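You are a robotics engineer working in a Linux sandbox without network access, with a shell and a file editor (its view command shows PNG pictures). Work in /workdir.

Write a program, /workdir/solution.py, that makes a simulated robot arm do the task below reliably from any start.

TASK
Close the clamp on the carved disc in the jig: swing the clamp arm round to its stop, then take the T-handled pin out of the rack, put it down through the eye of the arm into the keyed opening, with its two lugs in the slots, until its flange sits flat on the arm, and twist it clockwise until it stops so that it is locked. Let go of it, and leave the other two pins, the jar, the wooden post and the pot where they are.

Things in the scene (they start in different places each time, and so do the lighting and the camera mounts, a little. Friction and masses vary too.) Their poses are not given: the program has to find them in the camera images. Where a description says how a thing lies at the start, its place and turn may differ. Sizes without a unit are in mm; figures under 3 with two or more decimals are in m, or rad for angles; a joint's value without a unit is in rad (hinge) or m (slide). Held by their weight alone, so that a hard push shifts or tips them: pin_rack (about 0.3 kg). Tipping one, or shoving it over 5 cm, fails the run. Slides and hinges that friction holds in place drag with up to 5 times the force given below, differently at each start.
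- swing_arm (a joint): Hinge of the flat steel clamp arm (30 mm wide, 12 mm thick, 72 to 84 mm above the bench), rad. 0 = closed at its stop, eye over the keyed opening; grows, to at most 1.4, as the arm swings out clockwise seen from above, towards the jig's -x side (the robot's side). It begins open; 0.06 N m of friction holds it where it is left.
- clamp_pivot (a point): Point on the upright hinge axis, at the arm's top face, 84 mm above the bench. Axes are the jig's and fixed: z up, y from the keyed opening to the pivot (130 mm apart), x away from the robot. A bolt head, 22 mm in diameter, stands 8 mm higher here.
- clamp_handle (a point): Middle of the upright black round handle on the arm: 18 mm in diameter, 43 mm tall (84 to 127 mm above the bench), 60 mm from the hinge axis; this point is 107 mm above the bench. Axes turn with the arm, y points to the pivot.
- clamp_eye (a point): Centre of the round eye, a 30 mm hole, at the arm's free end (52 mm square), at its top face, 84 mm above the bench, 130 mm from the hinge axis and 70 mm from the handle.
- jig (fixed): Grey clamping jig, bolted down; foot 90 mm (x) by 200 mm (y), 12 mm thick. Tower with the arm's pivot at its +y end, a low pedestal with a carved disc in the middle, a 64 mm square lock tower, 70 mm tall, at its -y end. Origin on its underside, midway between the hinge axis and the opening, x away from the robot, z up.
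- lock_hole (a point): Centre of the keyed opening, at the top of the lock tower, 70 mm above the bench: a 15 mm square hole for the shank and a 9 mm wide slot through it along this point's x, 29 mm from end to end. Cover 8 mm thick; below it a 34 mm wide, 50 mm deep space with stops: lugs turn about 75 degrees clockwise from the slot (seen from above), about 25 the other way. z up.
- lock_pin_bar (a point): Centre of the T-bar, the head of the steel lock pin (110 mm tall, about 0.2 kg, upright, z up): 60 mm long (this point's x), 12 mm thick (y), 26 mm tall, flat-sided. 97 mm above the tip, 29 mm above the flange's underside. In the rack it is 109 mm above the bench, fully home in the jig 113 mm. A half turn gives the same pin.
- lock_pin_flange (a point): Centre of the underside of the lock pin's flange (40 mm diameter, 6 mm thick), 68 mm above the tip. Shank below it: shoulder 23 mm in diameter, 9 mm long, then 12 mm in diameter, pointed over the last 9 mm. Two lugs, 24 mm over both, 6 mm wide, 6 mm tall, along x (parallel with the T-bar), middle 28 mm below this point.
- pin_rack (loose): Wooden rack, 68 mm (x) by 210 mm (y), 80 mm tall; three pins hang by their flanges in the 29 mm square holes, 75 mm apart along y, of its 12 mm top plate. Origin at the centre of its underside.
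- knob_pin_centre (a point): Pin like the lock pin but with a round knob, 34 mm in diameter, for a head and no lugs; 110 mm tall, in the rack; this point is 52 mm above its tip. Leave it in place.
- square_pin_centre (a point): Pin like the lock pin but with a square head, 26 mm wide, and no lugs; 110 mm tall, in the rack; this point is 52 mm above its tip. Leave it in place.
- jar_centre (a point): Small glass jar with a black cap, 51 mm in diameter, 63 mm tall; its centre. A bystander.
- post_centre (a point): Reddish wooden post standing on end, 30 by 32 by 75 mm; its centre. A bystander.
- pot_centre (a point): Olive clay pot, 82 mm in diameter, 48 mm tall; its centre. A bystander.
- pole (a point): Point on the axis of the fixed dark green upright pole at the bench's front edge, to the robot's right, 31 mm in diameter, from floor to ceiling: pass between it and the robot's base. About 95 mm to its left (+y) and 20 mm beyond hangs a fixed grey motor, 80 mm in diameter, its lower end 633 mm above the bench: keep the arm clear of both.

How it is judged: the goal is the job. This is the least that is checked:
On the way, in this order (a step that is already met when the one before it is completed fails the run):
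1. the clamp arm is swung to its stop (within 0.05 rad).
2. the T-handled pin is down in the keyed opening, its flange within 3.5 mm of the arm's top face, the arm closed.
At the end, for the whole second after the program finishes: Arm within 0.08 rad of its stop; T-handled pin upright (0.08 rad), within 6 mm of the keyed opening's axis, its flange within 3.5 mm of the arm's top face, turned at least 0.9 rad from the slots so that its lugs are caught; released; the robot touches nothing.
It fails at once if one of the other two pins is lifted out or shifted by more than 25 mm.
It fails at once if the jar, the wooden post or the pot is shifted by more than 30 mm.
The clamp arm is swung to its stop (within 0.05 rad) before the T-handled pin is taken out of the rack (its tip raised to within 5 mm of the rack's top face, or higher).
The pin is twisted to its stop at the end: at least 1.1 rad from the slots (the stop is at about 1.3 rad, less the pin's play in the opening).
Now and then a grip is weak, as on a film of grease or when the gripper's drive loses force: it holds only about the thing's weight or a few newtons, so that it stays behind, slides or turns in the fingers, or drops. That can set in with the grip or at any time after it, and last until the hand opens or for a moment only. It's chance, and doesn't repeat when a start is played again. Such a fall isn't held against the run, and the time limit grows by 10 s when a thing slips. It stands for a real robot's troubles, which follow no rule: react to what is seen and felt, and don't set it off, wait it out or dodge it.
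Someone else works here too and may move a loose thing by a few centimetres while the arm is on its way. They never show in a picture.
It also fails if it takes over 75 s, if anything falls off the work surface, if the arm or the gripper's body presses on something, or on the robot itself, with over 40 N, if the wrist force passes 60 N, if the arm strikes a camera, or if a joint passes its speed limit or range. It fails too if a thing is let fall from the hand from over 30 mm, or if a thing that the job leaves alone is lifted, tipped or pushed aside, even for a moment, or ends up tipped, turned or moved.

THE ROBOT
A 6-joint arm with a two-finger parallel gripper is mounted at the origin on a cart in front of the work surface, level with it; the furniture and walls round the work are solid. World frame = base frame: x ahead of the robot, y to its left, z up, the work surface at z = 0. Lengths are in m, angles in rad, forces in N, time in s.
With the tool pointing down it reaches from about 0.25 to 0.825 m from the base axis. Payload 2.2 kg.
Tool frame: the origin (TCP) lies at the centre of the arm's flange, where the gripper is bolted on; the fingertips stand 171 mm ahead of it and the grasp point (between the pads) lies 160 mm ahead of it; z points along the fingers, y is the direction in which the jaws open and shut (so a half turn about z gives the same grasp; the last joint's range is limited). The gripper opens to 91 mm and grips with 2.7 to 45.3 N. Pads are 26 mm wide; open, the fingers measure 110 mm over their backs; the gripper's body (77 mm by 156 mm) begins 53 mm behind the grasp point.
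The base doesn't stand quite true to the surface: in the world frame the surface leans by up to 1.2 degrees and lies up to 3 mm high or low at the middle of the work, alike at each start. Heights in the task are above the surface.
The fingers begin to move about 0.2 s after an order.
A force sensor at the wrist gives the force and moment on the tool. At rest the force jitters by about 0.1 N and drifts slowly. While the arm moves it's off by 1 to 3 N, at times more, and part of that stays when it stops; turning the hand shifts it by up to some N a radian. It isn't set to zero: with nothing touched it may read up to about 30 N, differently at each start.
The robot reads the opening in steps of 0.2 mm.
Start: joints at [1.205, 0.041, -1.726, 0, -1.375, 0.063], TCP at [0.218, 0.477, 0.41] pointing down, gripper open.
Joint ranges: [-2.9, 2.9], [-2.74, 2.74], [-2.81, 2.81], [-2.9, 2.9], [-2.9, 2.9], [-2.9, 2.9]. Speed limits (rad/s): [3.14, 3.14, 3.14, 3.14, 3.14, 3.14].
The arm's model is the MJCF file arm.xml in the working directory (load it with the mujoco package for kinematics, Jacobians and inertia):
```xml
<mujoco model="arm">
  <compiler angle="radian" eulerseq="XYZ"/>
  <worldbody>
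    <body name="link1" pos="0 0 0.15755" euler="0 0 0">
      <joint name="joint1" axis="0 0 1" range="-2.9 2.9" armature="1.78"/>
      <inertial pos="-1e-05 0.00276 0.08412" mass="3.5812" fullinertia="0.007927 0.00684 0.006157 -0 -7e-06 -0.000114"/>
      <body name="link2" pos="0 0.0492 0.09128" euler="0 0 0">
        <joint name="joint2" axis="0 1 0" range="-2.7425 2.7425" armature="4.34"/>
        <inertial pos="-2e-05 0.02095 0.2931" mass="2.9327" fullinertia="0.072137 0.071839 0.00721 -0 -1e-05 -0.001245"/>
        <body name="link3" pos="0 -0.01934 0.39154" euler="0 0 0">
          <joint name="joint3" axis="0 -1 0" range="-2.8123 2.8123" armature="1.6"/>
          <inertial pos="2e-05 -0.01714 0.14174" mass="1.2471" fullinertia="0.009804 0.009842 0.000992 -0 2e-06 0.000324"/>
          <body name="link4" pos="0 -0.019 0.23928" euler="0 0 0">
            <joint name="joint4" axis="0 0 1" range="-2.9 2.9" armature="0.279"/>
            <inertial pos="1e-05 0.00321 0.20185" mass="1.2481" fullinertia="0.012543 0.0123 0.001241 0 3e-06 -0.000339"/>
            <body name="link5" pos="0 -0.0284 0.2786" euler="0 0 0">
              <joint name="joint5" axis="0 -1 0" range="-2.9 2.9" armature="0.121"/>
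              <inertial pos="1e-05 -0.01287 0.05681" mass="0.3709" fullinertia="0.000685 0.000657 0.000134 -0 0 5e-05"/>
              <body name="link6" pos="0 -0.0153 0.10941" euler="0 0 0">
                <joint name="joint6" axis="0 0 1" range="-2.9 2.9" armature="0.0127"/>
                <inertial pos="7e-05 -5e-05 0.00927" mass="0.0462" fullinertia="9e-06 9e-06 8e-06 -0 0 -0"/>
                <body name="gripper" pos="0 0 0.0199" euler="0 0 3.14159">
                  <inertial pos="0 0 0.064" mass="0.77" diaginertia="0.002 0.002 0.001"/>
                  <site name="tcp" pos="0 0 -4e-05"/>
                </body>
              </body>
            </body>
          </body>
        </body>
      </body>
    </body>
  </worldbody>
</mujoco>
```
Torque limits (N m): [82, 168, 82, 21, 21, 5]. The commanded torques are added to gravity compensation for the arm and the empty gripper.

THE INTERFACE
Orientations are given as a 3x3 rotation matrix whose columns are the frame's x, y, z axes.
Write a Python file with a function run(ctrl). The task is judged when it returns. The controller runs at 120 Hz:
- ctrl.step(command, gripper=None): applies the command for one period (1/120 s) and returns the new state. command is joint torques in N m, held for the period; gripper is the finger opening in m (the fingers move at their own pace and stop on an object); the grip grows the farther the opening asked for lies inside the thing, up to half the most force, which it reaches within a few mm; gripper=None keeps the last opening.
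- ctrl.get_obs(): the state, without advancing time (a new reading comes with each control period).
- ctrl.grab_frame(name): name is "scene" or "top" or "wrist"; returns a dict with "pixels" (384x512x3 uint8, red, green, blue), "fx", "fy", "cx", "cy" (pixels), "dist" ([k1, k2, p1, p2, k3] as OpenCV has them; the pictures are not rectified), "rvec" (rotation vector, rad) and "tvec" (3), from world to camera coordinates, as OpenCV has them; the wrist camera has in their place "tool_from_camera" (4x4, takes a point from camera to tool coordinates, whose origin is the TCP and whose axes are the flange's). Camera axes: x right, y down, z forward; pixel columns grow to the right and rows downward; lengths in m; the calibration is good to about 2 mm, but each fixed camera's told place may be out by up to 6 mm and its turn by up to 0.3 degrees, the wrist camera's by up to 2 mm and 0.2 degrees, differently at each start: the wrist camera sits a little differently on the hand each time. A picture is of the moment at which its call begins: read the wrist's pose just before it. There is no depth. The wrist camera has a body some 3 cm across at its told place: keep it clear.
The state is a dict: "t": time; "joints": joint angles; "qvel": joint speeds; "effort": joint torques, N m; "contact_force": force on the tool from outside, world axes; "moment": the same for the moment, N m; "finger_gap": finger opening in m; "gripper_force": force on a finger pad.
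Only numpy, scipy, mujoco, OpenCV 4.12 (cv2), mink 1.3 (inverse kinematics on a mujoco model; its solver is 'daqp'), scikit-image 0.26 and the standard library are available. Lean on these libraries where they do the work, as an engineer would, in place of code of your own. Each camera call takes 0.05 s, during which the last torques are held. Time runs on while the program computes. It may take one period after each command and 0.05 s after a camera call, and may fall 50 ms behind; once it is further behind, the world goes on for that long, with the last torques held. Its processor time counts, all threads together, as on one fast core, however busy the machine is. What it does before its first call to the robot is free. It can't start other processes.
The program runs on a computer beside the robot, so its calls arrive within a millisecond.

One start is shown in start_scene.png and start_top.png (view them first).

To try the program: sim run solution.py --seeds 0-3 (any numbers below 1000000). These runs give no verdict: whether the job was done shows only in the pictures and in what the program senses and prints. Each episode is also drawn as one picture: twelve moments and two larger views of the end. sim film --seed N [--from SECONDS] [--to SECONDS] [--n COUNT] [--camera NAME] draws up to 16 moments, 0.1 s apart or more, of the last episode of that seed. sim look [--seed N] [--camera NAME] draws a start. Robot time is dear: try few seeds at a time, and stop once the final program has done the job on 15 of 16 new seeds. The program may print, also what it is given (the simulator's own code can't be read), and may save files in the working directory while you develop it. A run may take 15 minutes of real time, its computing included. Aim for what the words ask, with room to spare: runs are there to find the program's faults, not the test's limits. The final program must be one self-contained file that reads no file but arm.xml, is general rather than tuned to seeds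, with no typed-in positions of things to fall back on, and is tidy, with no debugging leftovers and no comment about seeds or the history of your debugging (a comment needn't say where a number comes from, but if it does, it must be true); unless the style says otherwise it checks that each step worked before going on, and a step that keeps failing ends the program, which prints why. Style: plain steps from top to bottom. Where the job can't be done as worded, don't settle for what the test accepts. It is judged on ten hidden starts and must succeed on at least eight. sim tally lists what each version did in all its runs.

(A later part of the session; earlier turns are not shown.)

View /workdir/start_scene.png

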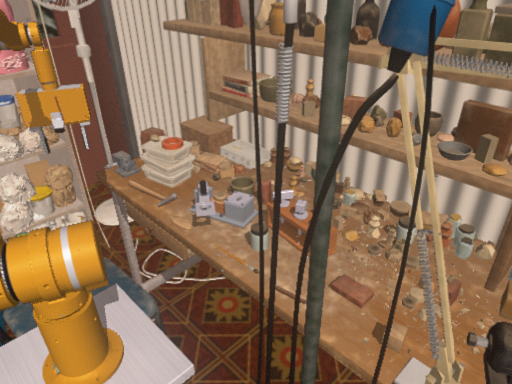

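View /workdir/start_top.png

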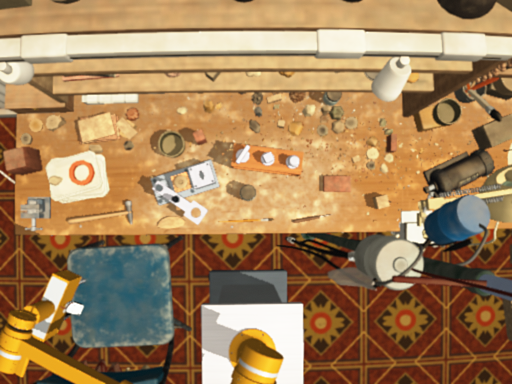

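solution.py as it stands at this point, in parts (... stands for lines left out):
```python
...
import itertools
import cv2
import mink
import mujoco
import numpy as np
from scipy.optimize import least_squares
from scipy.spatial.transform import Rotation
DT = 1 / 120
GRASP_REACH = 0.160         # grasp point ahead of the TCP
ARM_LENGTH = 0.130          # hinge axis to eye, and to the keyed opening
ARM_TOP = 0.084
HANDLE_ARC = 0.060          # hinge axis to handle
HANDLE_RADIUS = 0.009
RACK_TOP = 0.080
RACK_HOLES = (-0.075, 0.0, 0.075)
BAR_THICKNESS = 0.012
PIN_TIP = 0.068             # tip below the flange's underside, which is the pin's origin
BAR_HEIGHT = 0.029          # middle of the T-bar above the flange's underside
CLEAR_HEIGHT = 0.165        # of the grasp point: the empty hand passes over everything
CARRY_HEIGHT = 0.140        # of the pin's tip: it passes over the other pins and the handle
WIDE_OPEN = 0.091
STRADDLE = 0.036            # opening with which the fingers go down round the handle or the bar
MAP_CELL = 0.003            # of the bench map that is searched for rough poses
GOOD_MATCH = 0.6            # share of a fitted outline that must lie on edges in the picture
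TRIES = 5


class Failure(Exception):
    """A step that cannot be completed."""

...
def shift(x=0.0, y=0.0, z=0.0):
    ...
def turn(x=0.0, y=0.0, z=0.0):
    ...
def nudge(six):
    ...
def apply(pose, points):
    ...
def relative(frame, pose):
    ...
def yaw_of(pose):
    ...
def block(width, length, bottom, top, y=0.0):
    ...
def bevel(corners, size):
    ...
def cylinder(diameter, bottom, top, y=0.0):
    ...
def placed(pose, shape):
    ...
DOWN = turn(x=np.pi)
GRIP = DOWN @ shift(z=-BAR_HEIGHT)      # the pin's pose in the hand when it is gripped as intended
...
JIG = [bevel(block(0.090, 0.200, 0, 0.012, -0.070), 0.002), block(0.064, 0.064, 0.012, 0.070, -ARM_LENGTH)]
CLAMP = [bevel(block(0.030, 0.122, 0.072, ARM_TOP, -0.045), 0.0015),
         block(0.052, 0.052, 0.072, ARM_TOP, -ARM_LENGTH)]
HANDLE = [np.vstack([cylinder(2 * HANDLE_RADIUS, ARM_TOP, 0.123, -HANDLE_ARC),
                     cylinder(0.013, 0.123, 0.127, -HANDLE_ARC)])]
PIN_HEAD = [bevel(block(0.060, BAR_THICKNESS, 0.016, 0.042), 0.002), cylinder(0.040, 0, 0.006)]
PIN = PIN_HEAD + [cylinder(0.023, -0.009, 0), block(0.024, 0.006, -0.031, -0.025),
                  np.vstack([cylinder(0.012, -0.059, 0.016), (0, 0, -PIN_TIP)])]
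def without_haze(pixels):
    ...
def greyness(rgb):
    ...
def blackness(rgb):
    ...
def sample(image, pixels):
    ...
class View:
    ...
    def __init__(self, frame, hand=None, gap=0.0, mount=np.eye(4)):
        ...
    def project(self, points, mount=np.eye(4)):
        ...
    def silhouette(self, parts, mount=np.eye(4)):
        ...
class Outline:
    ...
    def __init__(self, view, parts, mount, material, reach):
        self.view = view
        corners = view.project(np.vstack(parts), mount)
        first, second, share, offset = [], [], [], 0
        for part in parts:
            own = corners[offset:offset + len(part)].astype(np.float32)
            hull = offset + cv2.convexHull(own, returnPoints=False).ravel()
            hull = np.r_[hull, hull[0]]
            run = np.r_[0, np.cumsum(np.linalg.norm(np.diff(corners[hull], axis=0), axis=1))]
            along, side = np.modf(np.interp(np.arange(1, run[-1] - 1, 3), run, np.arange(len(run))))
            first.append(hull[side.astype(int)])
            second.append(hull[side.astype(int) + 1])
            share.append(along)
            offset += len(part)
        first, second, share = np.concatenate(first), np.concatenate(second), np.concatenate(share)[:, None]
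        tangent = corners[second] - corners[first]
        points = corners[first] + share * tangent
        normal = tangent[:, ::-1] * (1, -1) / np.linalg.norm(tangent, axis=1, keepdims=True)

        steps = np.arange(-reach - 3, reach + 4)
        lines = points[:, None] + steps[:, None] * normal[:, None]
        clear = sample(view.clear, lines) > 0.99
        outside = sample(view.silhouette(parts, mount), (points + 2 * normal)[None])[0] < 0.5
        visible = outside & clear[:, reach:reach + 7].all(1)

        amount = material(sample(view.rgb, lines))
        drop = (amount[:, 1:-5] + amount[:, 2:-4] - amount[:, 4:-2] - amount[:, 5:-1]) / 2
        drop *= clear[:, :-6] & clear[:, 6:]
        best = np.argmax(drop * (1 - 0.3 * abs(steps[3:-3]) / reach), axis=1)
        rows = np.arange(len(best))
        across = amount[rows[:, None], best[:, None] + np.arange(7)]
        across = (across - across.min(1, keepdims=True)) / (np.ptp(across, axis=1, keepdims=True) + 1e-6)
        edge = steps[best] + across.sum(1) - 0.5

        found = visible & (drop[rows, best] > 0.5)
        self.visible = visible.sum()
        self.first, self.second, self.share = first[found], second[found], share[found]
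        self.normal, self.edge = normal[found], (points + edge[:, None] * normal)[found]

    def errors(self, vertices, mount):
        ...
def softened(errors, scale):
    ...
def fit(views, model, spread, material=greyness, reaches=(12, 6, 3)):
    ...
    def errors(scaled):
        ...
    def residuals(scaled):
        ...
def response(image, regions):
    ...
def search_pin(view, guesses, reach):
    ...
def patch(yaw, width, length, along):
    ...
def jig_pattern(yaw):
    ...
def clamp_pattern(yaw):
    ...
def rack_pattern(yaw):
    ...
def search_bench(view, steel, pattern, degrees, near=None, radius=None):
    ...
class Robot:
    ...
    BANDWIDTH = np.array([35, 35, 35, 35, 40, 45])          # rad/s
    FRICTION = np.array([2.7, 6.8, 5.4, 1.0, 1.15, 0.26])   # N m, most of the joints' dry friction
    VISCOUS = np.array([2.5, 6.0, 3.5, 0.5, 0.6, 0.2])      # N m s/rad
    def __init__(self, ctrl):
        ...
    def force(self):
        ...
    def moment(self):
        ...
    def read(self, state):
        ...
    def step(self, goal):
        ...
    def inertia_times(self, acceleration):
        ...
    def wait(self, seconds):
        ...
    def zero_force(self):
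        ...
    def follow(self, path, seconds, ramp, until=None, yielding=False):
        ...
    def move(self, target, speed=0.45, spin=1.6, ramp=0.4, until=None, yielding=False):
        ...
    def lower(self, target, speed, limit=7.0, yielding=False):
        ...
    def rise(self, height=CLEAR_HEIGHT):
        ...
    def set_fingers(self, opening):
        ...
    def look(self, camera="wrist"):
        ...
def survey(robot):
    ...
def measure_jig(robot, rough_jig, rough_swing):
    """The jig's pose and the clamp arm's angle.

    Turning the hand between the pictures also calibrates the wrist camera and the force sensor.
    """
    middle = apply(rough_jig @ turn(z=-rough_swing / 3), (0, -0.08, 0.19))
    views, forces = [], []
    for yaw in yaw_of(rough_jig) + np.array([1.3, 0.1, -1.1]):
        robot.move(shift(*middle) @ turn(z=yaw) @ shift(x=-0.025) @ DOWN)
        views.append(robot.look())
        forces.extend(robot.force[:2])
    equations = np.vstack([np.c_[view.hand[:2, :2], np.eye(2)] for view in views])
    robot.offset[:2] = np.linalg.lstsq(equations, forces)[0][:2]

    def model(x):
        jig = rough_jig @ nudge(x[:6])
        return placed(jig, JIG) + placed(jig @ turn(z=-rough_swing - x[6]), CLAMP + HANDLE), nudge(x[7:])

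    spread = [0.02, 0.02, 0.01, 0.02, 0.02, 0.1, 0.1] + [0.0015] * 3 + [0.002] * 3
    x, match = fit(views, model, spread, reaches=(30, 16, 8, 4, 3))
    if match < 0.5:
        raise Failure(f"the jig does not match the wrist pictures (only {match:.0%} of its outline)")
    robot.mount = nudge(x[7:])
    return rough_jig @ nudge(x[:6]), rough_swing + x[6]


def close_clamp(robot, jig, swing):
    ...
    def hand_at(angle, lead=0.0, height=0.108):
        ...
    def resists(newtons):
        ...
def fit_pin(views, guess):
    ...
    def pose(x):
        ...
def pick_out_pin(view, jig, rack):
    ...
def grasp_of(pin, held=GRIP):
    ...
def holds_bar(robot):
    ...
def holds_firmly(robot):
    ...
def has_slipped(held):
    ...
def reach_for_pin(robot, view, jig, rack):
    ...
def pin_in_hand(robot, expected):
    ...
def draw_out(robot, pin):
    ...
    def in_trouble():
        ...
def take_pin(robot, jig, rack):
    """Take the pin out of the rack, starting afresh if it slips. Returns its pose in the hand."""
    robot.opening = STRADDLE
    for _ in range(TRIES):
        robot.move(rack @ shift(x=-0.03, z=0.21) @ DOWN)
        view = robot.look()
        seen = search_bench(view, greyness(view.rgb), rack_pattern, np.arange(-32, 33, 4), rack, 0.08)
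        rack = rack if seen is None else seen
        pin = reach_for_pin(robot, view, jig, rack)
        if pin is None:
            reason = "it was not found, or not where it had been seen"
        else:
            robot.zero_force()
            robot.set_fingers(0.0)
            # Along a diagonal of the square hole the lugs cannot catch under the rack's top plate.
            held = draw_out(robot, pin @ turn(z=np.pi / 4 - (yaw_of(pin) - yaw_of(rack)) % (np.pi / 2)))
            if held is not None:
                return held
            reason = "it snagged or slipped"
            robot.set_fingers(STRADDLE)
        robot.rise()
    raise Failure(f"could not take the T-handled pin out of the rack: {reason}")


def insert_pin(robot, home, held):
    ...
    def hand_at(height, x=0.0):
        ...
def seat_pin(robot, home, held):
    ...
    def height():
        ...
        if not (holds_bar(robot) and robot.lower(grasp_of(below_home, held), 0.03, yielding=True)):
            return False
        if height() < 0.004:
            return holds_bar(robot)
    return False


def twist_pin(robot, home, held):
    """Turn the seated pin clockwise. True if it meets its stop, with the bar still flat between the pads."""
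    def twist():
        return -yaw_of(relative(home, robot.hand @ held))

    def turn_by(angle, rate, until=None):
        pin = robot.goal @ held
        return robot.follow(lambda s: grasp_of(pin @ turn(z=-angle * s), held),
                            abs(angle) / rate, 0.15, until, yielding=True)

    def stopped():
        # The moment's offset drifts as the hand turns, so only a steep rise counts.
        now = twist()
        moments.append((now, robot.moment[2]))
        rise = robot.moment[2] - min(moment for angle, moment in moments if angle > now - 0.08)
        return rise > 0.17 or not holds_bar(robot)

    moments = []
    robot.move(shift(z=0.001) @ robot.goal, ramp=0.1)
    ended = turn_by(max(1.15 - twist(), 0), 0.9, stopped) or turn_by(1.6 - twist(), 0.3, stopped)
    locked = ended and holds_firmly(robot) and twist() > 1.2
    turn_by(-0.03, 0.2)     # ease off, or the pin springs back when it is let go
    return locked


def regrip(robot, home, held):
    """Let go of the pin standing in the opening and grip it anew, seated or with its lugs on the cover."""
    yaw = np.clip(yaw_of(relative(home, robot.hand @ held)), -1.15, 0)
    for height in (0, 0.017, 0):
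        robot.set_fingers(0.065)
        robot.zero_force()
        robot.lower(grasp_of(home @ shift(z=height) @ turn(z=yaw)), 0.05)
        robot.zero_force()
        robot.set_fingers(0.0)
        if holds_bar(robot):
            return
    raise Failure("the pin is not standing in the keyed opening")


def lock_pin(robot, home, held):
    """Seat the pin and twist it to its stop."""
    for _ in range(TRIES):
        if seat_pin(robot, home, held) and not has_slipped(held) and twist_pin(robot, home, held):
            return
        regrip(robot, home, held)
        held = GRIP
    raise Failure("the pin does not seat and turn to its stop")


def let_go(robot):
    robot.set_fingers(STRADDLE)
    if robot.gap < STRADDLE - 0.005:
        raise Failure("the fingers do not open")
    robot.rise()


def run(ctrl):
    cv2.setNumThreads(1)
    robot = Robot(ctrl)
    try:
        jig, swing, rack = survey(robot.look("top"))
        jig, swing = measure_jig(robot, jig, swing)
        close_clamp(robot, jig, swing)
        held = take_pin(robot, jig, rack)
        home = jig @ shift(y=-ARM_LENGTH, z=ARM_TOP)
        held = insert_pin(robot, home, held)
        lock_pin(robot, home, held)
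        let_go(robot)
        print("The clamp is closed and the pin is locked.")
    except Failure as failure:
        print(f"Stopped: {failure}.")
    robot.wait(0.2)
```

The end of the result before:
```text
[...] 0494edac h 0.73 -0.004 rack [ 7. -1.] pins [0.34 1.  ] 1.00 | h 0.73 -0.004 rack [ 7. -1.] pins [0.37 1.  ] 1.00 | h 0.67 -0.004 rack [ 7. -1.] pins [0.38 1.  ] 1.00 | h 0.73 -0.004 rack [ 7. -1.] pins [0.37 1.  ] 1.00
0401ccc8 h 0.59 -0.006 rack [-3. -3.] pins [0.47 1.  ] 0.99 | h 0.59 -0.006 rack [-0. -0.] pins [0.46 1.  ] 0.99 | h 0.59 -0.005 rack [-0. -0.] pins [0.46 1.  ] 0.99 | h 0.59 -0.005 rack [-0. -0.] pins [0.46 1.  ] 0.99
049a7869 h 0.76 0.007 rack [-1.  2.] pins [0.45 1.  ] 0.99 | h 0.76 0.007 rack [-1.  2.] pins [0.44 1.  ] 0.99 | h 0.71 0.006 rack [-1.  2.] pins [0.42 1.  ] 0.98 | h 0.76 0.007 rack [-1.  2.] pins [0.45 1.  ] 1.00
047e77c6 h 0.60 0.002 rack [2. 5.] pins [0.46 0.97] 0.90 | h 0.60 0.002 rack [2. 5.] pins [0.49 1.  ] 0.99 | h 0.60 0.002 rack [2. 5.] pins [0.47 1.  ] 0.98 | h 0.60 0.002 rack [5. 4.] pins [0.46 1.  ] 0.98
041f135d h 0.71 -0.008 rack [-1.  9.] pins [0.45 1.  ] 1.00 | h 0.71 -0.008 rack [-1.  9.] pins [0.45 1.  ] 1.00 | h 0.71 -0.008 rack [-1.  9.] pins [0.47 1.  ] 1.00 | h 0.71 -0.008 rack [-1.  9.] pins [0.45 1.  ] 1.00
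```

```bash
cd /workdir; python - <<'E'
s=open('solution.py').read()
def rep(a,b):
    global s
    assert s.count(a)==1,a
    s=s.replace(a,b)
rep("GOOD_MATCH = 0.6 ","GOOD_MATCH = 0.67")
rep('''            robot.set_fingers(STRADDLE)
        robot.rise()
''','''            robot.set_fingers(STRADDLE)
        print(f"The pin was not taken: {reason}.")
        robot.rise()
''')
rep('''            return
        regrip(''','''            return
        print("The pin slipped or did not lock: gripping it anew.")
        regrip(''')
rep('''def twist_pin(robot, home, held):''','''def twist_of(robot, home):
    """How far the hand is turned clockwise from the slots."""
    return -yaw_of(relative(home, robot.hand))


def twist_pin(robot, home, held):''')
rep('''    def twist():
        return -yaw_of(relative(home, robot.hand @ held))

''','')
rep('''    ended = turn_by(max(1.15 - twist(), 0), 0.9, stopped) or turn_by(1.6 - twist(), 0.3, stopped)''','''    ended = (turn_by(max(SHORT_OF_STOP - twist(), 0), 0.9, stopped)
             or turn_by(1.6 - twist(), 0.3, stopped))''')
s=s.replace("twist()","twist_of(robot, home)")
rep("def regrip(robot, home, held)","def regrip(robot, home)")
rep("        regrip(robot, home, held)","        regrip(robot, home)")
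rep("yaw = np.clip(yaw_of(relative(home, robot.hand @ held)), -1.15, 0)","yaw = -np.clip(twist_of(robot, home), 0, SHORT_OF_STOP)")
rep("CLEAR_HEIGHT = ","SHORT_OF_STOP = 1.15        # twist of the pin just before its lugs meet the stops\nCLEAR_HEIGHT = ")
rep('''print("The clamp is closed and the pin is locked.")''','''print(f"The clamp is closed and the pin is locked, {twist_of(robot, home):.2f} rad from the slots.")''')
rep('''        amount = material(sample''','''        # The edge is where the material ends, going outwards.
        amount = material(sample''')
rep('''        jig, swing, rack = survey(robot.look("top"))''','''        jig, swing, rack = survey(robot)''')
rep('''        home = jig @ shift(y=-ARM_LENGTH, z=ARM_TOP)
''','''        home = jig @ shift(y=-ARM_LENGTH, z=ARM_TOP)    # the seated pin, lugs in line with the slots
''')
rep("    spread = [0.02","    # Unknowns: the jig's place and turn, the arm's angle, the camera's place and turn on the hand.\n    spread = [0.02")
open('solution.py','w').write(s)
E
awk 'length>112' solution.py; cat solution.py
```

```text
"""Close the clamp arm on the jig, then lock it with the T-handled pin.

The top camera gives the rough layout. Exact poses come from fitting the things'
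outlines to wrist pictures, and every contact is guarded by the wrist force sensor.
Poses are 4x4 matrices; the hand's pose is that of the grasp point between the pads.
"""
import itertools

import cv2
import mink
import mujoco
import numpy as np
from scipy.optimize import least_squares
from scipy.spatial.transform import Rotation

DT = 1 / 120
GRASP_REACH = 0.160         # grasp point ahead of the TCP
ARM_LENGTH = 0.130          # hinge axis to eye, and to the keyed opening
ARM_TOP = 0.084
HANDLE_ARC = 0.060          # hinge axis to handle
HANDLE_RADIUS = 0.009
RACK_TOP = 0.080
RACK_HOLES = (-0.075, 0.0, 0.075)
BAR_THICKNESS = 0.012
PIN_TIP = 0.068             # tip below the flange's underside, which is the pin's origin
BAR_HEIGHT = 0.029          # middle of the T-bar above the flange's underside
SHORT_OF_STOP = 1.15        # twist of the pin just before its lugs meet the stops
CLEAR_HEIGHT = 0.165        # of the grasp point: the empty hand passes over everything
CARRY_HEIGHT = 0.140        # of the pin's tip: it passes over the other pins and the handle
WIDE_OPEN = 0.091
STRADDLE = 0.036            # opening with which the fingers go down round the handle or the bar
MAP_CELL = 0.003            # of the bench map that is searched for rough poses
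GOOD_MATCH = 0.67           # share of a fitted outline that must lie on edges in the picture
TRIES = 5


class Failure(Exception):
    """A step that cannot be completed."""


# ---------------------------------------------------------------- geometry

def shift(x=0.0, y=0.0, z=0.0):
    pose = np.eye(4)
    pose[:3, 3] = x, y, z
    return pose


def turn(x=0.0, y=0.0, z=0.0):
    pose = np.eye(4)
    pose[:3, :3] = cv2.Rodrigues(np.array([x, y, z], float))[0]
    return pose


def nudge(six):
    return shift(*six[:3]) @ turn(*six[3:])


def apply(pose, points):
    return np.asarray(points) @ pose[:3, :3].T + pose[:3, 3]


def relative(frame, pose):
    return np.linalg.solve(frame, pose)


def yaw_of(pose):
    return np.arctan2(pose[1, 0], pose[0, 0])


def block(width, length, bottom, top, y=0.0):
    sides = (-width / 2, width / 2), (y - length / 2, y + length / 2), (bottom, top)
    return np.array(list(itertools.product(*sides)))


def bevel(corners, size):
    inwards = np.sign(corners.mean(0) - corners) * size
    return np.vstack([corners + inwards * keep for keep in 1 - np.eye(3)])


def cylinder(diameter, bottom, top, y=0.0):
    angles = np.linspace(0, 2 * np.pi, 24, endpoint=False)
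    return np.array([(diameter / 2 * np.cos(a), y + diameter / 2 * np.sin(a), z)
                     for a in angles for z in (bottom, top)])


def placed(pose, shape):
    return [apply(pose, part) for part in shape]


DOWN = turn(x=np.pi)
GRIP = DOWN @ shift(z=-BAR_HEIGHT)      # the pin's pose in the hand when it is gripped as intended

# Shapes are lists of convex parts. Jig and clamp arm have their origin on the bench under the hinge.
JIG = [bevel(block(0.090, 0.200, 0, 0.012, -0.070), 0.002), block(0.064, 0.064, 0.012, 0.070, -ARM_LENGTH)]
CLAMP = [bevel(block(0.030, 0.122, 0.072, ARM_TOP, -0.045), 0.0015),
         block(0.052, 0.052, 0.072, ARM_TOP, -ARM_LENGTH)]
HANDLE = [np.vstack([cylinder(2 * HANDLE_RADIUS, ARM_TOP, 0.123, -HANDLE_ARC),
                     cylinder(0.013, 0.123, 0.127, -HANDLE_ARC)])]
PIN_HEAD = [bevel(block(0.060, BAR_THICKNESS, 0.016, 0.042), 0.002), cylinder(0.040, 0, 0.006)]
PIN = PIN_HEAD + [cylinder(0.023, -0.009, 0), block(0.024, 0.006, -0.031, -0.025),
                  np.vstack([cylinder(0.012, -0.059, 0.016), (0, 0, -PIN_TIP)])]


# ---------------------------------------------------------------- vision

def without_haze(pixels):
    """Takes off the veil of stray light, whose colour is that of the picture's darkest patches."""
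    rgb = pixels.astype(np.float32)
    veil = np.percentile(cv2.blur(rgb, (7, 7))[::4, ::4], 0.7, axis=(0, 1)) - 6
    return np.maximum(rgb - veil, 0).astype(np.float32)


def greyness(rgb):
    """1 on steel and 0 on wood, in light and shadow alike."""
    return np.clip(((rgb[..., 2] + 2) / (rgb[..., 0] + 2) - 0.64) / 0.24, 0, 1)


def blackness(rgb):
    """1 on the darkest of the given colours, 0 on those that are clearly lighter."""
    level = rgb.mean(-1)
    return np.clip((np.percentile(level, 25) + 24 - level) / 16, 0, 1)


def sample(image, pixels):
    return cv2.remap(image, pixels.astype(np.float32), None, cv2.INTER_LINEAR)


class View:
    """A picture, with its camera's pose and a mask of where the hand doesn't hide the scene."""

    def __init__(self, frame, hand=None, gap=0.0, mount=np.eye(4)):
        self.rgb = without_haze(frame["pixels"])
        self.focal = np.array([frame["fx"], frame["fy"]])
        self.centre = np.array([frame["cx"], frame["cy"]])
        self.radial = np.r_[np.asarray(frame["dist"])[[4, 1, 0]], 1]
        self.clear = np.ones(self.rgb.shape[:2], np.float32)
        self.hand = hand
        if hand is None:
            self.camera = np.linalg.inv(shift(*frame["tvec"]) @ turn(*frame["rvec"]))
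            return
        self.camera = hand @ shift(z=-GRASP_REACH) @ frame["tool_from_camera"] @ mount
        gripper = [block(0.034, 0.156, -0.100, -0.053)]
        for side in (-1, 1):
            gripper.append(np.vstack([block(0.022, 0.012, 0, 0.013, side * (gap / 2 + 0.004)),
                                      block(0.034, 0.024, -0.055, -0.030, side * (gap / 2 + 0.010))]))
        self.clear -= self.silhouette(placed(hand, gripper))

    def project(self, points, mount=np.eye(4)):
        local = apply(np.linalg.inv(self.camera @ mount), points)
        xy = local[..., :2] / local[..., 2:]
        r2 = np.minimum((xy ** 2).sum(-1, keepdims=True), 1.5)
        return xy * np.polyval(self.radial, r2) * self.focal + self.centre

    def silhouette(self, parts, mount=np.eye(4)):
        mask = np.zeros(self.rgb.shape[:2], np.uint8)
        for part in parts:
            corners = np.round(self.project(part, mount) * 16).astype(np.int32)
            cv2.fillConvexPoly(mask, cv2.convexHull(corners), 1, shift=4)
        return mask.astype(np.float32)


class Outline:
    """Points along a shape's outline in a view, each paired with the nearest edge in the picture."""

    def __init__(self, view, parts, mount, material, reach):
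        self.view = view
        corners = view.project(np.vstack(parts), mount)
        first, second, share, offset = [], [], [], 0
        for part in parts:
            own = corners[offset:offset + len(part)].astype(np.float32)
            hull = offset + cv2.convexHull(own, returnPoints=False).ravel()
            hull = np.r_[hull, hull[0]]
            run = np.r_[0, np.cumsum(np.linalg.norm(np.diff(corners[hull], axis=0), axis=1))]
            along, side = np.modf(np.interp(np.arange(1, run[-1] - 1, 3), run, np.arange(len(run))))
            first.append(hull[side.astype(int)])
            second.append(hull[side.astype(int) + 1])
            share.append(along)
            offset += len(part)
        first, second, share = np.concatenate(first), np.concatenate(second), np.concatenate(share)[:, None]
        tangent = corners[second] - corners[first]
        points = corners[first] + share * tangent
        normal = tangent[:, ::-1] * (1, -1) / np.linalg.norm(tangent, axis=1, keepdims=True)

        steps = np.arange(-reach - 3, reach + 4)
        lines = points[:, None] + steps[:, None] * normal[:, None]
        clear = sample(view.clear, lines) > 0.99
        outside = sample(view.silhouette(parts, mount), (points + 2 * normal)[None])[0] < 0.5
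        visible = outside & clear[:, reach:reach + 7].all(1)

        # The edge is where the material ends, going outwards.
        amount = material(sample(view.rgb, lines))
        drop = (amount[:, 1:-5] + amount[:, 2:-4] - amount[:, 4:-2] - amount[:, 5:-1]) / 2
        drop *= clear[:, :-6] & clear[:, 6:]
        best = np.argmax(drop * (1 - 0.3 * abs(steps[3:-3]) / reach), axis=1)
        rows = np.arange(len(best))
        across = amount[rows[:, None], best[:, None] + np.arange(7)]
        across = (across - across.min(1, keepdims=True)) / (np.ptp(across, axis=1, keepdims=True) + 1e-6)
        edge = steps[best] + across.sum(1) - 0.5

        found = visible & (drop[rows, best] > 0.5)
        self.visible = visible.sum()
        self.first, self.second, self.share = first[found], second[found], share[found]
        self.normal, self.edge = normal[found], (points + edge[:, None] * normal)[found]

    def errors(self, vertices, mount):
        corners = self.view.project(vertices, mount)
        points = corners[self.first] * (1 - self.share) + corners[self.second] * self.share
        return ((points - self.edge) * self.normal).sum(1)


def softened(errors, scale):
    """Errors whose squares follow the Cauchy loss, so that stray edges count for little."""
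    return np.sign(errors) * scale * np.sqrt(np.log1p((errors / scale) ** 2))


def fit(views, model, spread, material=greyness, reaches=(12, 6, 3)):
    """Fit model(x) -> (parts, camera correction) to the views, for x within about 0 +- spread.

    Returns x and, for the worst view, the share of the visible outline that then lies on an edge.
    """
    scaled = np.zeros(len(spread) + 1)      # the last one is how far blur and glare swell the outline

    def errors(scaled):
        parts, mount = model(scaled[:-1] * spread)
        return [outline.errors(np.vstack(parts), mount) + scaled[-1] for outline in outlines]

    def residuals(scaled):
        return np.r_[softened(np.concatenate(errors(scaled)), reach / 4), 2 * scaled]

    for reach in reaches:
        outlines = [Outline(view, *model(scaled[:-1] * spread), material, reach) for view in views]
        scaled = least_squares(residuals, scaled, max_nfev=8).x
    match = min(np.sum(abs(error) < 1.5) / max(outline.visible, 30)
                for error, outline in zip(errors(scaled), outlines))
    return scaled[:-1] * spread, match


def response(image, regions):
    """At each pixel, the weighted sum of the image's means over the (weight, mask) regions round it."""
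    kernel = sum(weight * mask / mask.sum() for weight, mask in regions)
    return cv2.filter2D(image, -1, kernel.astype(np.float32), borderType=cv2.BORDER_CONSTANT)


def search_pin(view, guesses, reach):
    """The guessed pin pose that, slid level by up to `reach`, best matches the picture."""
    grey = cv2.pyrDown((greyness(view.rgb) - 0.5) * view.clear)
    best_score, best = -np.inf, guesses[0]
    for guess in guesses:
        body = view.silhouette(placed(guess, PIN_HEAD))[::2, ::2].astype(np.uint8)
        if body.sum() < 100:
            continue
        grown, shrunk = cv2.dilate(body, None, iterations=3), cv2.erode(body, None, iterations=3)
        left, top, width, height = cv2.boundingRect(grown)
        window = np.s_[top:top + height, left:left + width]
        score = response(grey, [(1, (body - shrunk)[window] > 0), (-1, (grown - body)[window] > 0)])
        origin, *axes = view.project(guess[:3, 3] + [(0, 0, 0), (0.01, 0, 0), (0, 0.01, 0)]) / 2
        pixels = np.dstack(np.indices(score.shape)[::-1]) - (left + width // 2, top + height // 2)
        slide = pixels @ np.linalg.inv((axes - origin) / 0.01)
        score[np.hypot(slide[..., 0], slide[..., 1]) > reach] = -1
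        peak = np.unravel_index(score.argmax(), score.shape)
        if score[peak] > best_score:
            best_score, best = score[peak], shift(*slide[peak]) @ guess
    return best


def patch(yaw, width, length, along):
    """Mask, in map cells, of a rectangle that lies along the y axis of a thing turned by yaw."""
    x, y = np.mgrid[-62:63, -62:63] * MAP_CELL
    u, v = np.cos(yaw) * x + np.sin(yaw) * y, np.cos(yaw) * y - np.sin(yaw) * x
    return (abs(u) < width / 2) & (abs(v - along) < length / 2)


def jig_pattern(yaw):
    slot = patch(yaw, 0.024, 0.010, -ARM_LENGTH)
    tower = patch(yaw, 0.062, 0.062, -ARM_LENGTH) & ~slot
    disc = patch(yaw, 0.036, 0.036, -ARM_LENGTH / 2)
    bench = patch(yaw, 0.12, 0.23, -0.07) & ~patch(yaw, 0.10, 0.21, -0.07)
    return [(1, tower), (-0.2, slot), (-0.4, disc), (-0.4, bench)]


def clamp_pattern(yaw):
    head = patch(yaw, 0.052, 0.052, -ARM_LENGTH) & ~patch(yaw, 0.030, 0.030, -ARM_LENGTH)
    strip = patch(yaw, 0.028, 0.090, -HANDLE_ARC) & ~patch(yaw, 0.028, 0.026, -HANDLE_ARC)
    eye, handle = patch(yaw, 0.021, 0.021, -ARM_LENGTH), patch(yaw, 0.014, 0.014, -HANDLE_ARC)
    bench = patch(yaw, 0.072, 0.072, -ARM_LENGTH) & ~patch(yaw, 0.058, 0.078, -0.12)
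    return [(0.6, head), (0.4, strip), (-0.3, eye), (-0.3, handle), (-0.4, bench)]


def rack_pattern(yaw):
    pins, margins = (np.any([patch(yaw, size, size, hole) for hole in RACK_HOLES], 0)
                     for size in (0.030, 0.050))
    return [(1, pins), (-1.5, patch(yaw, 0.072, 0.22, 0) & ~margins)]


def search_bench(view, steel, pattern, degrees, near=None, radius=None):
    """The rough pose at which a pattern of steel and wood best matches a map of the bench, or None."""
    x, y = np.mgrid[0.30:0.82:MAP_CELL, -0.55:0.55:MAP_CELL]
    bench = sample(steel * view.clear, view.project(np.dstack([x, y, np.full_like(x, ARM_TOP)])))
    allowed = near is None or np.hypot(x - near[0, 3], y - near[1, 3]) < radius
    yaws = np.radians(degrees) + (0 if near is None else yaw_of(near))
    scores = np.array([response(bench, pattern(yaw)) * allowed for yaw in yaws])
    k, i, j = np.unravel_index(scores.argmax(), scores.shape)
    return shift(x[i, j], y[i, j]) @ turn(z=yaws[k]) if scores.max() > 0.4 else None


# ---------------------------------------------------------------- robot

class Robot:
    """Stiff position control of the hand, with moves that end on contact."""

    BANDWIDTH = np.array([35, 35, 35, 35, 40, 45])          # rad/s
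    FRICTION = np.array([2.7, 6.8, 5.4, 1.0, 1.15, 0.26])   # N m, most of the joints' dry friction
    VISCOUS = np.array([2.5, 6.0, 3.5, 0.5, 0.6, 0.2])      # N m s/rad

    def __init__(self, ctrl):
        self.ctrl = ctrl
        self.model = mujoco.MjModel.from_xml_path("arm.xml")
        self.model.opt.gravity[:] = 0
        self.data = mujoco.MjData(self.model)
        self.plan = mink.Configuration(self.model)
        self.task = mink.FrameTask("tcp", "site", position_cost=1.0, orientation_cost=1.0)
        self.opening = WIDE_OPEN
        self.mount = np.eye(4)      # correction to the wrist camera's told pose
        self.offset = np.zeros(3)   # the part of the force sensor's offset that turns with the hand
        self.speed, self.integral, self.wrench, self.tare = np.zeros((4, 6))
        self.read(ctrl.get_obs())
        self.plan.update(self.data.qpos)
        self.goal = self.hand

    @property
    def force(self):
        return (self.wrench - self.tare)[:3]

    @property
    def moment(self):
        return (self.wrench - self.tare)[3:]
< truncated lines 338-385 >
...mum(times, times[::-1]) / ramp, 1))
        give = np.zeros(3)
        for progress in np.cumsum(rate) / rate.sum():
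            if until and until():
                return True
            if yielding:
                excess = self.force - np.clip(self.force, -4, 4)
                give += DT * np.clip(0.0015 * excess, -0.015, 0.015)
            self.step(shift(*give) @ path(progress))
        return False

    def move(self, target, speed=0.45, spin=1.6, ramp=0.4, until=None, yielding=False):
        start = self.goal
        travel = target[:3, 3] - start[:3, 3]
        rotation = Rotation.from_matrix(relative(start, target)[:3, :3]).as_rotvec()
        seconds = max(np.linalg.norm(travel) / speed, np.linalg.norm(rotation) / spin)
        return self.follow(lambda s: shift(*(s * travel)) @ start @ turn(*(s * rotation)),
                           seconds, ramp, until, yielding)

    def lower(self, target, speed, limit=7.0, yielding=False):
        """Move down to the target; True if something stops the hand first."""
        return self.move(target, speed, ramp=0.12, until=lambda: self.force[2] > limit, yielding=yielding)

    def rise(self, height=CLEAR_HEIGHT):
        self.move(shift(z=max(0, height - self.goal[2, 3])) @ self.goal, ramp=0.3)

    def set_fingers(self, opening):
        """Order an opening and wait until the fingers have stopped."""
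        self.opening = opening
        self.wait(0.3)
        for _ in range(25):
            before = self.gap
            self.wait(0.06)
            if abs(self.gap - before) < 0.0003:
                break

    def look(self, camera="wrist"):
        """Come to rest, where the joints' friction holds the arm during computing, and take a picture."""
        self.wait(0.12)
        self.integral[:] = 0
        self.read(self.ctrl.step(np.zeros(6), self.opening))
        frame = self.ctrl.grab_frame(camera)
        view = View(frame, self.hand, self.gap, self.mount) if camera == "wrist" else View(frame)
        self.read(self.ctrl.get_obs())
        return view


# ---------------------------------------------------------------- steps

def survey(robot):
    """The rough pose of the jig, angle of the clamp arm and pose of the rack, from the top camera."""
    view = robot.look("top")
    steel = greyness(view.rgb) * np.clip((view.rgb[..., 2] - 40) / 140, 0, 1)
    clamp = search_bench(view, steel, clamp_pattern, np.arange(-130, 40, 4))
    jig = search_bench(view, steel, jig_pattern, np.arange(18, 90, 3), clamp, 0.007)
    rack = search_bench(view, steel, rack_pattern, np.arange(-90, 90, 4))
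    for name, pose in ("clamp arm", clamp), ("jig", jig), ("rack", rack):
        if pose is None:
            raise Failure(f"the top camera does not show the {name}")
    return jig, yaw_of(jig) - yaw_of(clamp), rack


def measure_jig(robot, rough_jig, rough_swing):
    """The jig's pose and the clamp arm's angle.

    Turning the hand between the pictures also calibrates the wrist camera and the force sensor.
    """
    middle = apply(rough_jig @ turn(z=-rough_swing / 3), (0, -0.08, 0.19))
    views, forces = [], []
    for yaw in yaw_of(rough_jig) + np.array([1.3, 0.1, -1.1]):
        robot.move(shift(*middle) @ turn(z=yaw) @ shift(x=-0.025) @ DOWN)
        views.append(robot.look())
        forces.extend(robot.force[:2])
    equations = np.vstack([np.c_[view.hand[:2, :2], np.eye(2)] for view in views])
    robot.offset[:2] = np.linalg.lstsq(equations, forces)[0][:2]

    def model(x):
        jig = rough_jig @ nudge(x[:6])
        return placed(jig, JIG) + placed(jig @ turn(z=-rough_swing - x[6]), CLAMP + HANDLE), nudge(x[7:])

    # Unknowns: the jig's place and turn, the arm's angle, the camera's place and turn on the hand.
    spread = [0.02, 0.02, 0.01, 0.02, 0.02, 0.1, 0.1] + [0.0015] * 3 + [0.002] * 3
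    x, match = fit(views, model, spread, reaches=(30, 16, 8, 4, 3))
    if match < 0.5:
        raise Failure(f"the jig does not match the wrist pictures (only {match:.0%} of its outline)")
    robot.mount = nudge(x[7:])
    return rough_jig @ nudge(x[:6]), rough_swing + x[6]


def close_clamp(robot, jig, swing):
    """Push the handle round with one pad of the open hand until the stop is felt, then check by eye."""
    slack = STRADDLE / 2 - HANDLE_RADIUS

    def hand_at(angle, lead=0.0, height=0.108):
        return jig @ turn(z=-angle) @ shift(lead, -HANDLE_ARC, height) @ turn(z=np.pi / 2) @ DOWN

    def resists(newtons):
        return lambda: -robot.force @ robot.hand[:3, 1] > newtons

    robot.opening = STRADDLE
    for _ in range(TRIES):
        robot.move(hand_at(swing, height=CLEAR_HEIGHT))
        robot.zero_force()
        felt = False
        if not robot.lower(hand_at(swing), 0.08):
            near = min(swing, 0.08)
            blocked = (robot.move(hand_at(swing, slack), 0.025, ramp=0.1, until=resists(15))
                       or robot.follow(lambda s: hand_at(swing + s * (near - swing), slack),
                                       (swing - near) / 0.8, 0.3, resists(15)))
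            robot.zero_force()
            felt = blocked or robot.follow(lambda s: hand_at(near - 0.2 * s, slack), 1.2, 0.1, resists(8))
            x, y, _ = apply(relative(jig, robot.hand), (0, -slack, 0))
            swing = np.arctan2(-x, -y)
            robot.move(hand_at(swing), ramp=0.15)
        robot.rise()
        (offset,), match = fit([robot.look()],
                               lambda x: (placed(jig @ turn(z=-swing - x[0]), HANDLE), np.eye(4)),
                               [0.3], blackness, reaches=(20, 8, 4))
        swing += offset
        if felt and match > 0.25 and abs(swing) < 0.04:
            return
    raise Failure(f"the clamp arm was not both felt and seen at its stop (last angle {swing:.2f} rad)")


def fit_pin(views, guess):
    """The pose of an upright T-handled pin near the guess, and how well it matches the worst view."""
    def pose(x):
        return guess @ shift(*x[:3]) @ turn(z=x[3])

    x, match = fit(views, lambda x: (placed(pose(x), PIN_HEAD), np.eye(4)), [0.01, 0.01, 0.005, 0.2])
    return pose(x), match


def pick_out_pin(view, jig, rack):
    """Fit the T-handled pin at each of the rack's holes; the best pose and its match."""
    on_bench = relative(jig, rack)
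    fits = []
    for hole in RACK_HOLES:
        x, y, _ = apply(on_bench, (0, hole, 0))
        guesses = [jig @ shift(x, y, RACK_TOP) @ turn(z=yaw - yaw_of(jig))
                   for yaw in np.radians(np.arange(-80, 100, 10))]
        fits.append(fit_pin([view], search_pin(view, guesses, 0.025)))
    return max(fits, key=lambda result: result[1])


def grasp_of(pin, held=GRIP):
    """The pose of the hand that holds the pin at the given pose."""
    return pin @ np.linalg.inv(held)


def holds_bar(robot):
    return abs(robot.gap - BAR_THICKNESS) < 0.0015


def holds_firmly(robot):
    return holds_bar(robot) and robot.grip_force > 15


def has_slipped(held):
    ends = [(0, 0, BAR_HEIGHT), (0, 0, -PIN_TIP)]
    return abs(apply(held, ends) - apply(GRIP, ends)).max() > 0.005


def reach_for_pin(robot, view, jig, rack):
    """Put the open fingers round the T-handled pin's bar. Returns the pin's pose, or None."""
    pin, match = pick_out_pin(view, jig, rack)
    if match < GOOD_MATCH:
        return None

    # Pictures from closer by give the height, and show whether the rack has been moved meanwhile.
    robot.move(grasp_of(pin @ shift(z=0.040)))
    views = [view, robot.look()]
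    pin, match = fit_pin(views, pin)
    robot.zero_force()
    if match < GOOD_MATCH or robot.lower(grasp_of(pin), 0.05):
        return None
    pin, match = fit_pin(views + [robot.look()], pin)
    if match < GOOD_MATCH:
        return None
    robot.move(grasp_of(pin), ramp=0.12)
    return pin


def pin_in_hand(robot, expected):
    """The pin's pose in the hand: the expected one, unless the wrist camera shows another."""
    view = robot.look()
    best, best_match = expected, 0.5
    for slide, tilt in itertools.product((0, 0.012), (0, -0.25, 0.25)):
        guess = turn(y=tilt) @ shift(z=slide) @ expected
        x, match = fit([view], lambda x: (placed(view.hand @ nudge(x) @ guess, PIN), np.eye(4)),
                       [0.001, 0.0007, 0.006, 0.003, 0.06, 0.003])
        if match > best_match + 0.1:
            best, best_match = nudge(x) @ guess, match
        if best_match > 0.85:
            break
    return best


def draw_out(robot, pin):
    """Turn the gripped pin to the given pose and lift it. Returns its pose in the hand.

    If it snags or the grip is weak, it is put back and None is returned.
    """
    def in_trouble():
        return not holds_firmly(robot) or robot.force[2] < -7

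    held = GRIP
    if not any(robot.move(grasp_of(pin @ shift(z=lift)), 0.18, ramp=0.25, until=in_trouble)
               for lift in (0.006, CARRY_HEIGHT + PIN_TIP - RACK_TOP)):
        held = pin_in_hand(robot, GRIP)
        if holds_firmly(robot) and not has_slipped(held):
            return held
        if holds_bar(robot):
            robot.move(grasp_of(pin @ shift(z=PIN_TIP + 0.003), held), ramp=0.25)
    if holds_bar(robot):
        robot.lower(grasp_of(pin, held), 0.06)
    return None


def take_pin(robot, jig, rack):
    """Take the pin out of the rack, starting afresh if it slips. Returns its pose in the hand."""
    robot.opening = STRADDLE
    for _ in range(TRIES):
        robot.move(rack @ shift(x=-0.03, z=0.21) @ DOWN)
        view = robot.look()
        seen = search_bench(view, greyness(view.rgb), rack_pattern, np.arange(-32, 33, 4), rack, 0.08)
        rack = rack if seen is None else seen
        pin = reach_for_pin(robot, view, jig, rack)
        if pin is None:
            reason = "it was not found, or not where it had been seen"
        else:
            robot.zero_force()
            robot.set_fingers(0.0)
            # Along a diagonal of the square hole the lugs cannot catch under the rack's top plate.
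            held = draw_out(robot, pin @ turn(z=np.pi / 4 - (yaw_of(pin) - yaw_of(rack)) % (np.pi / 2)))
            if held is not None:
                return held
            reason = "it snagged or slipped"
            robot.set_fingers(STRADDLE)
        print(f"The pin was not taken: {reason}.")
        robot.rise()
    raise Failure(f"could not take the T-handled pin out of the rack: {reason}")


def insert_pin(robot, home, held):
    """Carry the pin to the jig and put its shank through the eye into the keyed opening."""
    def hand_at(height, x=0.0):
        return grasp_of(home @ shift(x=x, z=height), held)

    for _ in range(TRIES):
        # Just short of the eye the camera sees the pin against the bench instead of against steel.
        robot.move(hand_at(CARRY_HEIGHT + PIN_TIP - ARM_TOP, x=-0.015))
        held = pin_in_hand(robot, held)
        if not holds_bar(robot):
            raise Failure("the pin dropped out of the hand on the way to the jig")
        robot.move(hand_at(PIN_TIP + 0.002), ramp=0.25)
        robot.zero_force()
        blocked = robot.lower(hand_at(0.036), 0.035, yielding=True)
        if not blocked or not holds_bar(robot):     # a pin that slips out here falls into the opening
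            return held
        robot.move(hand_at(PIN_TIP + 0.01))
    raise Failure("the pin's tip does not enter the keyed opening")


def seat_pin(robot, home, held):
    """Press the pin down, turning it to and fro if the lugs miss the slots. True if the flange lands."""
    def height():
        return relative(home, robot.hand @ held)[2, 3]

    for wiggle in (0, 0.1, -0.2, 0.3, -0.4):
        if wiggle:
            robot.move(grasp_of(robot.goal @ held @ shift(z=0.003) @ turn(z=wiggle), held), ramp=0.15)
        below_home = robot.goal @ held @ shift(z=-height() - 0.006)
        if not (holds_bar(robot) and robot.lower(grasp_of(below_home, held), 0.03, yielding=True)):
            return False
        if height() < 0.004:
            return holds_bar(robot)
    return False


def twist_of(robot, home):
    """How far the hand is turned clockwise from the slots."""
    return -yaw_of(relative(home, robot.hand))


def twist_pin(robot, home, held):
    """Turn the seated pin clockwise. True if it meets its stop, with the bar still flat between the pads."""
    def turn_by(angle, rate, until=None):
        pin = robot.goal @ held
        return robot.follow(lambda s: grasp_of(pin @ turn(z=-angle * s), held),
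                            abs(angle) / rate, 0.15, until, yielding=True)

    def stopped():
        # The moment's offset drifts as the hand turns, so only a steep rise counts.
        now = twist_of(robot, home)
        moments.append((now, robot.moment[2]))
        rise = robot.moment[2] - min(moment for angle, moment in moments if angle > now - 0.08)
        return rise > 0.17 or not holds_bar(robot)

    moments = []
    robot.move(shift(z=0.001) @ robot.goal, ramp=0.1)
    ended = (turn_by(max(SHORT_OF_STOP - twist_of(robot, home), 0), 0.9, stopped)
             or turn_by(1.6 - twist_of(robot, home), 0.3, stopped))
    locked = ended and holds_firmly(robot) and twist_of(robot, home) > 1.2
    turn_by(-0.03, 0.2)     # ease off, or the pin springs back when it is let go
    return locked


def regrip(robot, home):
    """Let go of the pin standing in the opening and grip it anew, seated or with its lugs on the cover."""
    yaw = -np.clip(twist_of(robot, home), 0, SHORT_OF_STOP)
    for height in (0, 0.017, 0):
        robot.set_fingers(0.065)
        robot.zero_force()
        robot.lower(grasp_of(home @ shift(z=height) @ turn(z=yaw)), 0.05)
        robot.zero_force()
        robot.set_fingers(0.0)
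        if holds_bar(robot):
            return
    raise Failure("the pin is not standing in the keyed opening")


def lock_pin(robot, home, held):
    """Seat the pin and twist it to its stop."""
    for _ in range(TRIES):
        if seat_pin(robot, home, held) and not has_slipped(held) and twist_pin(robot, home, held):
            return
        print("The pin slipped or did not lock: gripping it anew.")
        regrip(robot, home)
        held = GRIP
    raise Failure("the pin does not seat and turn to its stop")


def let_go(robot):
    robot.set_fingers(STRADDLE)
    if robot.gap < STRADDLE - 0.005:
        raise Failure("the fingers do not open")
    robot.rise()


def run(ctrl):
    cv2.setNumThreads(1)
    robot = Robot(ctrl)
    try:
        jig, swing, rack = survey(robot)
        jig, swing = measure_jig(robot, jig, swing)
        close_clamp(robot, jig, swing)
        held = take_pin(robot, jig, rack)
        home = jig @ shift(y=-ARM_LENGTH, z=ARM_TOP)    # the seated pin, lugs in line with the slots
        held = insert_pin(robot, home, held)
        lock_pin(robot, home, held)
        let_go(robot)
        print(f"The clamp is closed and the pin is locked, {twist_of(robot, home):.2f} rad from the slots.")
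    except Failure as failure:
        print(f"Stopped: {failure}.")
    robot.wait(0.2)
```

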